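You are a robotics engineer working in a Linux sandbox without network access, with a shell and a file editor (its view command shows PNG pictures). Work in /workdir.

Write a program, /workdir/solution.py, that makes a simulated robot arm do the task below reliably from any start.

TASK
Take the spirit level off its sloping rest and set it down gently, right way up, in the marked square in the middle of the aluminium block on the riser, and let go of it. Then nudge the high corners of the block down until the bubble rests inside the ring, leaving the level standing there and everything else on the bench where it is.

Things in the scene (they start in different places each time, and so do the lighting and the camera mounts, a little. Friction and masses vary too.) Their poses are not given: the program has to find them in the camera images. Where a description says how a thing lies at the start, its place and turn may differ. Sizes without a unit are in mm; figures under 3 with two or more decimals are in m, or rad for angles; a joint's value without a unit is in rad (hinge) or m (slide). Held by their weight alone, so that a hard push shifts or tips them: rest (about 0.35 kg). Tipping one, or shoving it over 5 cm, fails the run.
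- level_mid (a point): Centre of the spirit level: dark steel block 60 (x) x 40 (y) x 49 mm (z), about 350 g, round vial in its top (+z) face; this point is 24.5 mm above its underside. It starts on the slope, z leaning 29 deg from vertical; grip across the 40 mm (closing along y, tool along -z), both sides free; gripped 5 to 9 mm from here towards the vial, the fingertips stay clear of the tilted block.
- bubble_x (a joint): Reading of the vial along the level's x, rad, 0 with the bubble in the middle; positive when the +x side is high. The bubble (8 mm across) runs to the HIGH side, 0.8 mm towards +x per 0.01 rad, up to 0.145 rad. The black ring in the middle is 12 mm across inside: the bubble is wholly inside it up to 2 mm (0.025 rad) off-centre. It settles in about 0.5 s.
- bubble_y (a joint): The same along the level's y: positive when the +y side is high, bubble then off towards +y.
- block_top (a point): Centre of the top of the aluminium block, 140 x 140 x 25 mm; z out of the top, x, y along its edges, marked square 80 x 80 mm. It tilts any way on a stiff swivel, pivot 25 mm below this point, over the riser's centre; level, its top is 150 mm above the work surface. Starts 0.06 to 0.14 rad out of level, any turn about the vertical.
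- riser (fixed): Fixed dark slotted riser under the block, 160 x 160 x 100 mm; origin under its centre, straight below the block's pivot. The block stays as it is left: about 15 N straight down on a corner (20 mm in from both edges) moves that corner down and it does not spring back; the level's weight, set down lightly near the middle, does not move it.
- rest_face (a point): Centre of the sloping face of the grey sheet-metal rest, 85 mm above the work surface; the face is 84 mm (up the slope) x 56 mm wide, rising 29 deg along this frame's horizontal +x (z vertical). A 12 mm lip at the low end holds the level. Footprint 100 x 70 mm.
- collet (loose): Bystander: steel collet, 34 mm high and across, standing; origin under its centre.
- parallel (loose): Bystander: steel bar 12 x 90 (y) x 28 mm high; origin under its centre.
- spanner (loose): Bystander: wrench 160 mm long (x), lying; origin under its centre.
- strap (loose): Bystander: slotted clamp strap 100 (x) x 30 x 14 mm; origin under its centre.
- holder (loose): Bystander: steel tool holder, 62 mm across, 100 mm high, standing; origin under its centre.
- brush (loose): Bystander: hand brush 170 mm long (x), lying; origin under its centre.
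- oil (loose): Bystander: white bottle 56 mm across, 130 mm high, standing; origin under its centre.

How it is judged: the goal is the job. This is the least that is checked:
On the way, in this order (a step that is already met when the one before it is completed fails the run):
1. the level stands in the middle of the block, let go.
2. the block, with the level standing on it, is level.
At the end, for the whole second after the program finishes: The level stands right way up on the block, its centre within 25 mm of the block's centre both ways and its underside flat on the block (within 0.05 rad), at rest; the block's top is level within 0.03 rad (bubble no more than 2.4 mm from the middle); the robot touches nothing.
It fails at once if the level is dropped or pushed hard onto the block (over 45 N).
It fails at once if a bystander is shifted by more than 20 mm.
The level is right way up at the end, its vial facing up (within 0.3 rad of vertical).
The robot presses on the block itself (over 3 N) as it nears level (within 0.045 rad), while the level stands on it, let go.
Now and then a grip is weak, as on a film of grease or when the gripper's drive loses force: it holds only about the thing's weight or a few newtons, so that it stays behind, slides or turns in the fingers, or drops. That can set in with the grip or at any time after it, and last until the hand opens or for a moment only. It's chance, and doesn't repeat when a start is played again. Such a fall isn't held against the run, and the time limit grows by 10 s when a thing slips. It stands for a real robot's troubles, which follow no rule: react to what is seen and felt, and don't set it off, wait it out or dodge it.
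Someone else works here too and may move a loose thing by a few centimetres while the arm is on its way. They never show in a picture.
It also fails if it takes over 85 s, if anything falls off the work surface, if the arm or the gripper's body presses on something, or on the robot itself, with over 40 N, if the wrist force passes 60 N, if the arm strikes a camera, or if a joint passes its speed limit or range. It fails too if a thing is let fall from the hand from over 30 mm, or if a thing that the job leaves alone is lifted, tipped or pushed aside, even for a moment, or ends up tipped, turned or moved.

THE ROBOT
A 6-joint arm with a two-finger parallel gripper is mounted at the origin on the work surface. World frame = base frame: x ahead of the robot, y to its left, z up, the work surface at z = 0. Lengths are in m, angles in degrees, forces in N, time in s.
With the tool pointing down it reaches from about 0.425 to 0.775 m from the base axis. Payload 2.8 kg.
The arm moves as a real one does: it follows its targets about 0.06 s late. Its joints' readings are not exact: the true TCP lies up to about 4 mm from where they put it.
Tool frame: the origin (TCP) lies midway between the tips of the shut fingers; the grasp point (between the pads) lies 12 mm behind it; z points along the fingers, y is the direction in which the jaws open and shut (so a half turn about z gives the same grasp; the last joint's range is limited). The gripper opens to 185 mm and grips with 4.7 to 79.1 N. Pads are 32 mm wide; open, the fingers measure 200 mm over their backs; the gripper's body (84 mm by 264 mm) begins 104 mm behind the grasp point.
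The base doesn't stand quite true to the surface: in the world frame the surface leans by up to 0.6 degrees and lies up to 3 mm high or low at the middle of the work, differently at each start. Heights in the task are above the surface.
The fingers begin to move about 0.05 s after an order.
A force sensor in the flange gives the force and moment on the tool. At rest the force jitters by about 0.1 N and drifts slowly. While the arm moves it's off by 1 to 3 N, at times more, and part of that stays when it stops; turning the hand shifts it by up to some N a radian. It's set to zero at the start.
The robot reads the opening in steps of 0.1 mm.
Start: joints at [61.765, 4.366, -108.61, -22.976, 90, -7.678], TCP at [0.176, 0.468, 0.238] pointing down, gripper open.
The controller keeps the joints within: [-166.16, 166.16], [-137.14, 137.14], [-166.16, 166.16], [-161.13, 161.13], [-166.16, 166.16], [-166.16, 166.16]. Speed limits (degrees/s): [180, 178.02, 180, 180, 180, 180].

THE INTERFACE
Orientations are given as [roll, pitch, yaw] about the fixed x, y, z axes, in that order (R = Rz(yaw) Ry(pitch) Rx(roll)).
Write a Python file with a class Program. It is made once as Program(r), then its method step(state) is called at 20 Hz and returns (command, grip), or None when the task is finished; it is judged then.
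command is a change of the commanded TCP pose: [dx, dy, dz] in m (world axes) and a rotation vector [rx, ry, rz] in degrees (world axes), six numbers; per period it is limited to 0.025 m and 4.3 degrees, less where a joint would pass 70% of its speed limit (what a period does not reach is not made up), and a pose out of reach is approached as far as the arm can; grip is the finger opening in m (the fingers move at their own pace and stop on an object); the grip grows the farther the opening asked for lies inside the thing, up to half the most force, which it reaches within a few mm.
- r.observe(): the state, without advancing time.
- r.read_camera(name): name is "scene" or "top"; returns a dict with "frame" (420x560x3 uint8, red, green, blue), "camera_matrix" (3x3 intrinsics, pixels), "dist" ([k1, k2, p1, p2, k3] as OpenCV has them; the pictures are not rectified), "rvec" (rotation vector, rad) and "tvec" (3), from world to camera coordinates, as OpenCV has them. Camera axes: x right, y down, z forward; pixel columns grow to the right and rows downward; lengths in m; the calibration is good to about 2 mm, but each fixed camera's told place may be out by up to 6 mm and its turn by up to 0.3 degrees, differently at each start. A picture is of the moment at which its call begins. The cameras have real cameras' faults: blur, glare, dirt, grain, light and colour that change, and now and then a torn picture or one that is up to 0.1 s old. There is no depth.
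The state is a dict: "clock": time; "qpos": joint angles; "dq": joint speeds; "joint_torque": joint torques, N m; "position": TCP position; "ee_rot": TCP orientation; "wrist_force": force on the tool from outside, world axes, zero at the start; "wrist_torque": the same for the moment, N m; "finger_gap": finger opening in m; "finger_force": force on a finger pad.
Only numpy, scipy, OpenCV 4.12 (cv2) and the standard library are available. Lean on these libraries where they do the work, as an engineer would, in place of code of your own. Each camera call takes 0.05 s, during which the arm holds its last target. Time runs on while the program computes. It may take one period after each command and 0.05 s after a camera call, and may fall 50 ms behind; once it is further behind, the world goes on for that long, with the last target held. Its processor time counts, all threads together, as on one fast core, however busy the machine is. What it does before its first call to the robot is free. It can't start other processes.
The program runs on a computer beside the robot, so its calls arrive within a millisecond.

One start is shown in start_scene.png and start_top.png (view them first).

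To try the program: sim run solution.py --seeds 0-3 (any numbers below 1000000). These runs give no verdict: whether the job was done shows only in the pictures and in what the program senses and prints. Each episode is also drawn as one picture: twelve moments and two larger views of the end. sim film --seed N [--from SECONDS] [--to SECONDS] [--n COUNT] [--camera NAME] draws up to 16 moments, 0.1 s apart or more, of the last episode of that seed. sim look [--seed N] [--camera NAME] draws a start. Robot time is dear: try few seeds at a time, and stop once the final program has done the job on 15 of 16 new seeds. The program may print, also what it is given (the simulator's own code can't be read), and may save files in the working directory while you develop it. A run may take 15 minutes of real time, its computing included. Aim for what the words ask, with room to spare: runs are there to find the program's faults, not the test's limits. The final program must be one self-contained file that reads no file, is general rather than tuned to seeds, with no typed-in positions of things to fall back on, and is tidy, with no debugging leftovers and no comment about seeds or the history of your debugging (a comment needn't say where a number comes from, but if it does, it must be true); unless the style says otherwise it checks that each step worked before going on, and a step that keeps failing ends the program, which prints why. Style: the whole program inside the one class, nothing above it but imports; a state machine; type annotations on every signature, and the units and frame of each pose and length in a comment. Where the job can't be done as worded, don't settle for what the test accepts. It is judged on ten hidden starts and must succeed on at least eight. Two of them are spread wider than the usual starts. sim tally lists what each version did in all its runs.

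View /workdir/start_scene.png

View /workdir/start_top.png

```bash
cd /workdir; ls -la; sim --help; sim run --help; sim look --help; sim film --help; nproc; python3 -c "import cv2,scipy,sys;print(cv2.__version__,scipy.__version__,sys.version)"; python3 -c "import matplotlib"
```

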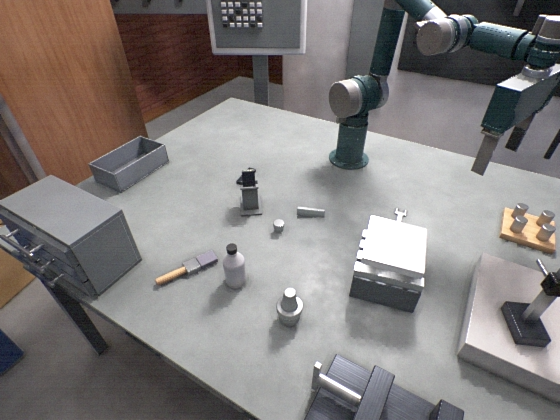

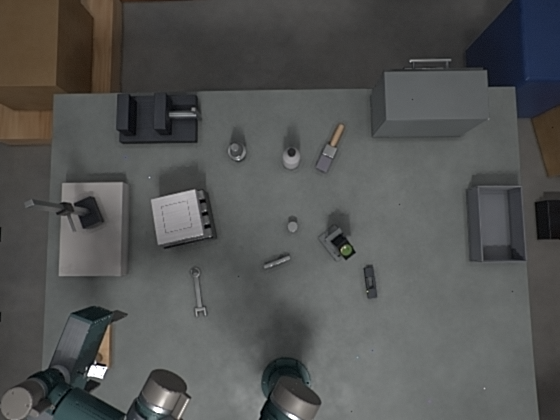

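```text
total 620
drwxr-xr-x  3 agent agent   4096 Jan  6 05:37 .
drwxr-xr-x 23 root  root    4096 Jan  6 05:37 ..
drwxr-xr-x  2 agent agent   4096 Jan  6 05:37 pics
-rw-r--r--  1 agent agent 364857 Jan  1  1970 start_scene.png
-rw-r--r--  1 agent agent 251599 Jan  1  1970 start_top.png
usage: sim [-h] {run,look,film,tally} ...

positional arguments:
  {run,look,film,tally}

options:
  -h, --help            show this help message and exit
usage: sim run [-h] [--seeds SEEDS] [--film] program

positional arguments:
  program

options:
  -h, --help     show this help message and exit
  --seeds SEEDS
  --film
usage: sim look [-h] [--seed SEED] [--camera CAMERA]

options:
  -h, --help       show this help message and exit
  --seed SEED
  --camera CAMERA
usage: sim film [-h] [--seed SEED] [--from START] [--to STOP] [--n N]
                [--camera CAMERA]

options:
  -h, --help       show this help message and exit
  --seed SEED
  --from START
  --to STOP
  --n N
  --camera CAMERA
4
4.12.0 1.16.1 3.13.15 (main, Aug  5 2026, 12:25:43) [GCC 15.3.0]
Traceback (most recent call last):
  File "<string>", line 1, in <module>
    import matplotlib
ModuleNotFoundError: No module named 'matplotlib'
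```

```bash
cd /workdir; mkdir -p data; cat > grab.py <<'E'
import numpy as np, pickle, os, time
class Program:
    def __init__(s, r):
        s.r=r
    def step(s, st):
        d={'st':st}
        for c in ('top','scene'):
            d[c]=[s.r.read_camera(c) for _ in range(6)]
        n=len(os.listdir('data'))
        key='%.6f'%d['top'][0]['tvec'][0]
        pickle.dump(d,open('data/g_%s.pkl'%key,'wb'))
        print(key, st)
        for c in ('top','scene'): print({k:v for k,v in d[c][0].items() if k!='frame'})
        return None
E
time sim run grab.py --seeds 0-11; ls data pics
```

```text
seed 0: ran (1.9 s)
  peaks (forces smoothed over 0.04 s; joint_speed as a share of its limit): {'wrist_N': 0.15, 'joint_speed': 0.0}
  printed:
    -0.012499 {'clock': 0.0, 'qpos': array([  61.76415907,    4.39726244, -108.65720691,  -22.94516054,
             90.0003513 ,   -7.6795882 ]), 'dq': array([ 0.03397862, -0.03601651, -0.09845467, -0.04125427, -0.0688777 ,
            0.00441246]), 'joint_torque': array([ 2.19125147e-02, -2.04556413e+01,  2.37678657e+01, -5.47832936e+00,
           -2.10094070e-02,  2.68520732e-02]), 'position': array([0.17533243, 0.46774469, 0.23772346]), 'ee_rot': array([-1.79985045e+02,  1.08281454e-01,  6.94437611e+01]), 'wrist_force': array([0., 0., 0.]), 'wrist_torque': array([-3.31880242e-05, -4.66966104e-04,  2.82472653e-04]), 'finger_force': 0.0, 'finger_gap': 0.184576}
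    {'camera_matrix': array([[381.52333333,   0.        , 279.5       ],
           [  0.        , 381.52333333, 209.5       ],
           [  0.        ,   0.        ,   1.        ]]), 'dist': array([-0.05,  0.06,  0.  ,  0.  ,  0.  ]), 'rvec': array([ 2.18967901, -2.16604924,  0.07858089]), 'tvec': array([-0.01249859,  0.5427453 ,  1.22600567])}
    {'camera_matrix': array([[341.50375,   0.     , 284.65375],
           [  0.     , 341.0225 , 210.17375],
           [  0.     ,   0.     ,   1.     ]]), 'dist': array([-0.05142,  0.05872, -0.00047,  0.00085, -0.01933]), 'rvec': array([ 1.27096914,  2.16492822, -0.99406294]), 'tvec': array([ 0.26295484, -0.21132461,  1.38128255])}
seed 1: ran (1.9 s)
  peaks (forces smoothed over 0.04 s; joint_speed as a share of its limit): {'wrist_N': 0.02, 'joint_speed': 0.0}
  printed:
    -0.025679 {'clock': 0.0, 'qpos': array([  61.76539342,    4.39756638, -108.65903839,  -22.94622855,
             90.00074084,   -7.67718154]), 'dq': array([-0.01113013,  0.01056215, -0.07298377, -0.02137636,  0.0537815 ,
            0.0687121 ]), 'joint_torque': array([ -0.10822103, -27.42333331,  18.18612678,  -5.48046399,
             0.04582156,   0.0624524 ]), 'position': array([0.17531721, 0.4677429 , 0.23770985]), 'ee_rot': array([-1.79984520e+02,  1.09287891e-01,  6.94425890e+01]), 'wrist_force': array([0., 0., 0.]), 'wrist_torque': array([0.0054124 , 0.00360806, 0.00203945]), 'finger_force': 0.0, 'finger_gap': 0.184576}
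    {'camera_matrix': array([[381.52333333,   0.        , 279.5       ],
           [  0.        , 381.52333333, 209.5       ],
           [  0.        ,   0.        ,   1.        ]]), 'dist': array([-0.05,  0.06,  0.  ,  0.  ,  0.  ]), 'rvec': array([ 2.21278811, -2.17882699,  0.10834178]), 'tvec': array([-0.02567863,  0.54415865,  1.20782516])}
    {'camera_matrix': array([[341.50375,   0.     , 284.65375],
           [  0.     , 341.0225 , 210.17375],
           [  0.     ,   0.     ,   1.     ]]), 'dist': array([-0.05142,  0.05872, -0.00047,  0.00085, -0.01933]), 'rvec': array([ 1.26281091,  2.20984405, -1.01377314]), 'tvec': array([ 0.29517856, -0.2404851 ,  1.36277482])}
seed 2: ran (1.9 s)
  peaks (forces smoothed over 0.04 s; joint_speed as a share of its limit): {'wrist_N': 0.14, 'joint_speed': 0.0}
  printed:
    0.020677 {'clock': 0.0, 'qpos': array([  61.7661987 ,    4.39801166, -108.65785073,  -22.94518854,
             89.99956722,   -7.67645932]), 'dq': array([-0.01606264, -0.02591992,  0.04913424,  0.01282583,  0.0518739 ,
           -0.03339794]), 'joint_torque': array([ 5.67346505e-02, -2.78544519e+01,  2.37461200e+01, -5.47710203e+00,
           -1.28007934e-02, -4.84154494e-02]), 'position': array([0.17531699, 0.4677451 , 0.23771184]), 'ee_rot': array([-1.79985645e+02,  1.09739820e-01,  6.94426722e+01]), 'wrist_force': array([0., 0., 0.]), 'wrist_torque': array([-8.30865218e-05,  7.86303861e-04,  5.92946593e-04]), 'finger_force': 0.0, 'finger_gap': 0.184576}
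    {'camera_matrix': array([[381.52333333,   0.        , 279.5       ],
           [  0.        , 381.52333333, 209.5       ],
           [  0.        ,   0.        ,   1.        ]]), 'dist': array([-0.05,  0.06,  0.  ,  0.  ,  0.  ]), 'rvec': array([ 2.16508176, -2.16296294,  0.04211675]), 'tvec': array([0.02067689, 0.53337407, 1.20726125])}
    {'camera_matrix': array([[341.50375,   0.     , 284.65375],
           [  0.     , 341.0225 , 210.17375],
           [  0.     ,   0.     ,   1.     ]]), 'dist': array([-0.05142,  0.05872, -0.00047,  0.00085, -0.01933]), 'rvec': array([ 1.22398217,  2.20239012, -1.00086192]), 'tvec': array([ 0.27195511, -0.20377794,  1.35900357])}
seed 3: ran (1.9 s)
  peaks (forces smoothed over 0.04 s; joint_speed as a share of its limit): {'wrist_N': 0.02, 'joint_speed': 0.0}
  printed:
    -0.020105 {'clock': 0.0, 'qpos': array([  61.76492631,    4.39787026, -108.65922754,  -22.94545133,
             90.00154845,   -7.67767452]), 'dq': array([-0.02591755,  0.04949836, -0.02119347,  0.0595357 , -0.03949317,
           -0.02905769]), 'joint_torque': array([ 1.89096085e-01, -2.79689753e+01,  1.80549089e+01, -5.39896117e+00,
            3.49641257e-02, -9.53475270e-03]), 'position': array([0.17531508, 0.46773874, 0.23770281]), 'ee_rot': array([-1.79983549e+02,  1.10438725e-01,  6.94426152e+01]), 'wrist_force': array([0., 0., 0.]), 'wrist_torque': array([-0.00426088,  0.00066737,  0.00324818]), 'finger_force': 0.0, 'finger_gap': 0.184576}
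    {'camera_matrix': array([[381.52333333,   0.        , 279.5       ],
           [  0.        , 381.52333333, 209.5       ],
           [  0.        ,   0.        ,   1.        ]]), 'dist': array([-0.05,  0.06,  0.  ,  0.  ,  0.  ]), 'rvec': array([ 2.2087889 , -2.17631624,  0.04391359]), 'tvec': array([-0.02010524,  0.51889869,  1.25160053])}
    {'camera_matrix': array([[341.50375,   0.     , 284.65375],
           [  0.     , 341.0225 , 210.17375],
           [  0.     ,   0.     ,   1.     ]]), 'dist': array([-0.05142,  0.05872, -0.00047,  0.00085, -0.01933]), 'rvec': array([ 1.23400027,  2.19782657, -1.04159527]), 'tvec': array([ 0.29999333, -0.19133194,  1.36640345])}
seed 4: ran (1.9 s)
  peaks (forces smoothed over 0.04 s; joint_speed as a share of its limit): {'wrist_N': 0.02, 'joint_speed': 0.0}
  printed:
    -0.001344 {'clock': 0.0, 'qpos': array([  61.76546843,    4.39763429, -108.65867329,  -22.94481296,
             90.00084349,   -7.67772562]), 'dq': array([-0.0080745 ,  0.01767711, -0.02733561, -0.01198578, -0.04751408,
            0.01461396]), 'joint_torque': array([ -0.07495033, -27.54389608,  18.13348821,  -5.46605944,
            -0.07751116,  -0.03685306]), 'position': array([0.17531404, 0.46773943, 0.23770701]), 'ee_rot': array([-1.79984268e+02,  1.10382402e-01,  6.94432084e+01]), 'wrist_force': array([0., 0., 0.]), 'wrist_torque': array([ 0.00075585, -0.00141369,  0.00661536]), 'finger_force': 0.0, 'finger_gap': 0.184576}
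    {'camera_matrix': array([[381.52333333,   0.        , 279.5       ],
           [  0.        , 381.52333333, 209.5       ],
           [  0.        ,   0.        ,   1.        ]]), 'dist': array([-0.05,  0.06,  0.  ,  0.  ,  0.  ]), 'rvec': array([ 2.15499173, -2.21469963,  0.07896658]), 'tvec': array([-0.00134352,  0.55810006,  1.23449204])}
    {'camera_matrix': array([[341.50375,   0.     , 284.65375],
           [  0.     , 341.0225 , 210.17375],
           [  0.     ,   0.     ,   1.     ]]), 'dist': array([-0.05142,  0.05872, -0.00047,  0.00085, -0.01933]), 'rvec': array([ 1.22666317,  2.12484052, -1.05381021]), 'tvec': array([ 0.26147868, -0.14900302,  1.40113549])}
seed 5: ran (1.9 s)
  peaks (forces smoothed over 0.04 s; joint_speed as a share of its limit): {'wrist_N': 0.02, 'joint_speed': 0.0}
  printed:
    -0.013282 {'clock': 0.0, 'qpos': array([  61.76552568,    4.39725064, -108.65879747,  -22.9466991 ,
             90.00101689,   -7.67887754]), 'dq': array([ 0.01850568,  0.07657046, -0.00079086, -0.05640921,  0.03171123,
            0.01936057]), 'joint_torque': array([ 2.85138369e-03, -2.08425833e+01,  1.79854430e+01, -5.41812854e+00,
           -9.53802828e-02,  3.12427233e-02]), 'position': array([0.17531687, 0.46774754, 0.23771628]), 'ee_rot': array([-1.79984381e+02,  1.08232546e-01,  6.94444170e+01]), 'wrist_force': array([0., 0., 0.]), 'wrist_torque': array([-0.00636656, -0.00223919, -0.00054316]), 'finger_force': 0.0, 'finger_gap': 0.184576}
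    {'camera_matrix': array([[381.52333333,   0.        , 279.5       ],
           [  0.        , 381.52333333, 209.5       ],
           [  0.        ,   0.        ,   1.        ]]), 'dist': array([-0.05,  0.06,  0.  ,  0.  ,  0.  ]), 'rvec': array([ 2.17751284, -2.19281098,  0.07265552]), 'tvec': array([-0.01328186,  0.53460198,  1.24082423])}
    {'camera_matrix': array([[341.50375,   0.     , 284.65375],
           [  0.     , 341.0225 , 210.17375],
           [  0.     ,   0.     ,   1.     ]]), 'dist': array([-0.05142,  0.05872, -0.00047,  0.00085, -0.01933]), 'rvec': array([ 1.23211754,  2.17500567, -1.03655379]), 'tvec': array([ 0.297226  , -0.18913888,  1.38966037])}
seed 6: ran (1.9 s)
  peaks (forces smoothed over 0.04 s; joint_speed as a share of its limit): {'wrist_N': 0.02, 'joint_speed': 0.0}
  printed:
    -0.027954 {'clock': 0.0, 'qpos': array([  61.76437648,    4.39660462, -108.65890422,  -22.94584529,
             89.99944534,   -7.67660142]), 'dq': array([-0.04404112,  0.06429687,  0.04108286,  0.0162827 , -0.02224264,
            0.01044731]), 'joint_torque': array([ -0.13817945, -27.62922942,  18.12692352,  -5.39908757,
             0.04192639,   0.02994927]), 'position': array([0.17533083, 0.46773633, 0.23771784]), 'ee_rot': array([-1.79985901e+02,  1.08754817e-01,  6.94409918e+01]), 'wrist_force': array([0., 0., 0.]), 'wrist_torque': array([ 0.00078746, -0.0042606 ,  0.00293784]), 'finger_force': 0.0, 'finger_gap': 0.184576}
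    {'camera_matrix': array([[381.52333333,   0.        , 279.5       ],
           [  0.        , 381.52333333, 209.5       ],
           [  0.        ,   0.        ,   1.        ]]), 'dist': array([-0.05,  0.06,  0.  ,  0.  ,  0.  ]), 'rvec': array([ 2.20110265, -2.15959294,  0.1084492 ]), 'tvec': array([-0.02795382,  0.55724871,  1.20025333])}
    {'camera_matrix': array([[341.50375,   0.     , 284.65375],
           [  0.     , 341.0225 , 210.17375],
           [  0.     ,   0.     ,   1.     ]]), 'dist': array([-0.05142,  0.05872, -0.00047,  0.00085, -0.01933]), 'rvec': array([ 1.23519651,  2.17545649, -1.01532974]), 'tvec': array([ 0.26875662, -0.19974887,  1.39516464])}
seed 7: ran (1.9 s)
  peaks (forces smoothed over 0.04 s; joint_speed as a share of its limit): {'wrist_N': 0.02, 'joint_speed': 0.0}
  printed:
    -0.004027 {'clock': 0.0, 'qpos': array([  61.76423683,    4.39831075, -108.6589993 ,  -22.94710341,
             90.00070331,   -7.67856566]), 'dq': array([-0.02559397,  0.00717886,  0.04877669,  0.05408306,  0.05976797,
           -0.04396613]), 'joint_torque': array([  0.09682704, -20.69717411,  17.99644863,  -5.31834667,
            -0.0606749 ,  -0.09344767]), 'position': array([0.1753288 , 0.46774298, 0.23770697]), 'ee_rot': array([-1.79984578e+02,  1.09124477e-01,  6.94428165e+01]), 'wrist_force': array([0., 0., 0.]), 'wrist_torque': array([ 0.0050208 , -0.00175004, -0.00463573]), 'finger_force': 0.0, 'finger_gap': 0.184576}
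    {'camera_matrix': array([[381.52333333,   0.        , 279.5       ],
           [  0.        , 381.52333333, 209.5       ],
           [  0.        ,   0.        ,   1.        ]]), 'dist': array([-0.05,  0.06,  0.  ,  0.  ,  0.  ]), 'rvec': array([ 2.18997975, -2.12776837,  0.08252523]), 'tvec': array([-0.00402665,  0.54512783,  1.20535554])}
    {'camera_matrix': array([[341.50375,   0.     , 284.65375],
           [  0.     , 341.0225 , 210.17375],
           [  0.     ,   0.     ,   1.     ]]), 'dist': array([-0.05142,  0.05872, -0.00047,  0.00085, -0.01933]), 'rvec': array([ 1.28312559,  2.18250404, -1.01624465]), 'tvec': array([ 0.27733144, -0.22424144,  1.34179662])}
seed 8: ran (1.9 s)
  peaks (forces smoothed over 0.04 s; joint_speed as a share of its limit): {'wrist_N': 0.02, 'joint_speed': 0.0}
  printed:
    -0.017132 {'clock': 0.0, 'qpos': array([  61.76522682,    4.3972879 , -108.66053047,  -22.94489685,
             90.00142571,   -7.67632257]), 'dq': array([-0.02809004,  0.02403386, -0.00245289,  0.00406159,  0.00241684,
            0.00431408]), 'joint_torque': array([ -0.04348867, -20.53877897,  18.02095921,  -5.33723396,
            -0.08284145,  -0.02364374]), 'position': array([0.17530781, 0.46772943, 0.23769517]), 'ee_rot': array([-1.79983503e+02,  1.11719132e-01,  6.94415641e+01]), 'wrist_force': array([0., 0., 0.]), 'wrist_torque': array([-0.00477289,  0.00167157,  0.00101355]), 'finger_force': 0.0, 'finger_gap': 0.184576}
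    {'camera_matrix': array([[381.52333333,   0.        , 279.5       ],
           [  0.        , 381.52333333, 209.5       ],
           [  0.        ,   0.        ,   1.        ]]), 'dist': array([-0.05,  0.06,  0.  ,  0.  ,  0.  ]), 'rvec': array([ 2.21251974, -2.16466907,  0.09213504]), 'tvec': array([-0.01713225,  0.5411129 ,  1.2419603 ])}
    {'camera_matrix': array([[341.50375,   0.     , 284.65375],
           [  0.     , 341.0225 , 210.17375],
           [  0.     ,   0.     ,   1.     ]]), 'dist': array([-0.05142,  0.05872, -0.00047,  0.00085, -0.01933]), 'rvec': array([ 1.22627571,  2.18078572, -1.04825717]), 'tvec': array([ 0.28577048, -0.1922315 ,  1.38541585])}
seed 9: ran (1.9 s)
  peaks (forces smoothed over 0.04 s; joint_speed as a share of its limit): {'wrist_N': 0.14, 'joint_speed': 0.0}
  printed:
    -0.001016 {'clock': 0.0, 'qpos': array([  61.76644933,    4.39644487, -108.6570258 ,  -22.9437208 ,
             89.99941585,   -7.67705461]), 'dq': array([-0.05661246, -0.02437403, -0.006603  , -0.02924424,  0.01257331,
           -0.04856017]), 'joint_torque': array([ -0.13191944, -20.34445662,  23.84774288,  -5.52947479,
            -0.08327027,   0.08803322]), 'position': array([0.17531518, 0.46774475, 0.23772668]), 'ee_rot': array([-1.79985917e+02,  1.08844187e-01,  6.94435179e+01]), 'wrist_force': array([0., 0., 0.]), 'wrist_torque': array([ 0.0010322 , -0.00255783, -0.00242023]), 'finger_force': 0.0, 'finger_gap': 0.184576}
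    {'camera_matrix': array([[381.52333333,   0.        , 279.5       ],
           [  0.        , 381.52333333, 209.5       ],
           [  0.        ,   0.        ,   1.        ]]), 'dist': array([-0.05,  0.06,  0.  ,  0.  ,  0.  ]), 'rvec': array([ 2.19523777, -2.15900425,  0.06603585]), 'tvec': array([-1.01560079e-03,  5.58865862e-01,  1.22288039e+00])}
    {'camera_matrix': array([[341.50375,   0.     , 284.65375],
           [  0.     , 341.0225 , 210.17375],
           [  0.     ,   0.     ,   1.     ]]), 'dist': array([-0.05142,  0.05872, -0.00047,  0.00085, -0.01933]), 'rvec': array([ 1.25592322,  2.17041843, -1.00457138]), 'tvec': array([ 0.24226211, -0.20124086,  1.36918658])}
seed 10: ran (1.9 s)
  peaks (forces smoothed over 0.04 s; joint_speed as a share of its limit): {'wrist_N': 0.02, 'joint_speed': 0.0}
  printed:
    0.039283 {'clock': 0.0, 'qpos': array([  61.76535783,    4.39867951, -108.65890002,  -22.94477885,
             90.00121066,   -7.67841636]), 'dq': array([ 0.02202269,  0.02469905,  0.033593  , -0.02102203,  0.02262978,
            0.0030911 ]), 'joint_torque': array([-1.62146703e-01, -2.77111896e+01,  1.80534324e+01, -5.39914919e+00,
            6.24756130e-02,  2.62620291e-03]), 'position': array([0.17531233, 0.46773802, 0.237696  ]), 'ee_rot': array([-1.79983729e+02,  1.11627511e-01,  6.94437888e+01]), 'wrist_force': array([0., 0., 0.]), 'wrist_torque': array([-0.00448201,  0.00288573,  0.0024621 ]), 'finger_force': 0.0, 'finger_gap': 0.184576}
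    {'camera_matrix': array([[381.52333333,   0.        , 279.5       ],
           [  0.        , 381.52333333, 209.5       ],
           [  0.        ,   0.        ,   1.        ]]), 'dist': array([-0.05,  0.06,  0.  ,  0.  ,  0.  ]), 'rvec': array([ 2.13181835, -2.19932138,  0.04333401]), 'tvec': array([0.03928322, 0.54253893, 1.22931971])}
    {'camera_matrix': array([[341.50375,   0.     , 284.65375],
           [  0.     , 341.0225 , 210.17375],
           [  0.     ,   0.     ,   1.     ]]), 'dist': array([-0.05142,  0.05872, -0.00047,  0.00085, -0.01933]), 'rvec': array([ 1.19993207,  2.17943527, -1.02439887]), 'tvec': array([ 0.30118539, -0.19509952,  1.37797242])}
seed 11: ran (1.9 s)
  peaks (forces smoothed over 0.04 s; joint_speed as a share of its limit): {'wrist_N': 0.15, 'joint_speed': 0.0}
  printed:
    0.014015 {'clock': 0.0, 'qpos': array([  61.76590881,    4.39761976, -108.6596674 ,  -22.9477763 ,
             90.00083451,   -7.67642507]), 'dq': array([ 0.04299713, -0.0272904 , -0.06904581, -0.04039828, -0.01475368,
           -0.00776641]), 'joint_torque': array([  0.08653749, -20.54380897,  23.69722415,  -5.34248215,
             0.02604017,  -0.14193254]), 'position': array([0.17531414, 0.46774758, 0.23770998]), 'ee_rot': array([-1.79984545e+02,  1.08417980e-01,  6.94423477e+01]), 'wrist_force': array([0., 0., 0.]), 'wrist_torque': array([ 0.00293282, -0.00542055, -0.00484105]), 'finger_force': 0.0, 'finger_gap': 0.184576}
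    {'camera_matrix': array([[381.52333333,   0.        , 279.5       ],
           [  0.        , 381.52333333, 209.5       ],
           [  0.        ,   0.        ,   1.        ]]), 'dist': array([-0.05,  0.06,  0.  ,  0.  ,  0.  ]), 'rvec': array([ 2.18630407, -2.19223339,  0.04260387]), 'tvec': array([0.01401543, 0.51504401, 1.25046641])}
    {'camera_matrix': array([[341.50375,   0.     , 284.65375],
           [  0.     , 341.0225 , 210.17375],
           [  0.     ,   0.     ,   1.     ]]), 'dist': array([-0.05142,  0.05872, -0.00047,  0.00085, -0.01933]), 'rvec': array([ 1.28839345,  2.19828316, -0.99359202]), 'tvec': array([ 0.26497246, -0.24199288,  1.36442173])}
12 run
data:
g_-0.001016.pkl
g_-0.001344.pkl
g_-0.004027.pkl
g_-0.012499.pkl
g_-0.013282.pkl
g_-0.017132.pkl
g_-0.020105.pkl
g_-0.025679.pkl
g_-0.027954.pkl
g_0.014015.pkl
g_0.020677.pkl
g_0.039283.pkl

pics:

real	0m22.947s
user	0m0.046s
sys	0m0.009s
```

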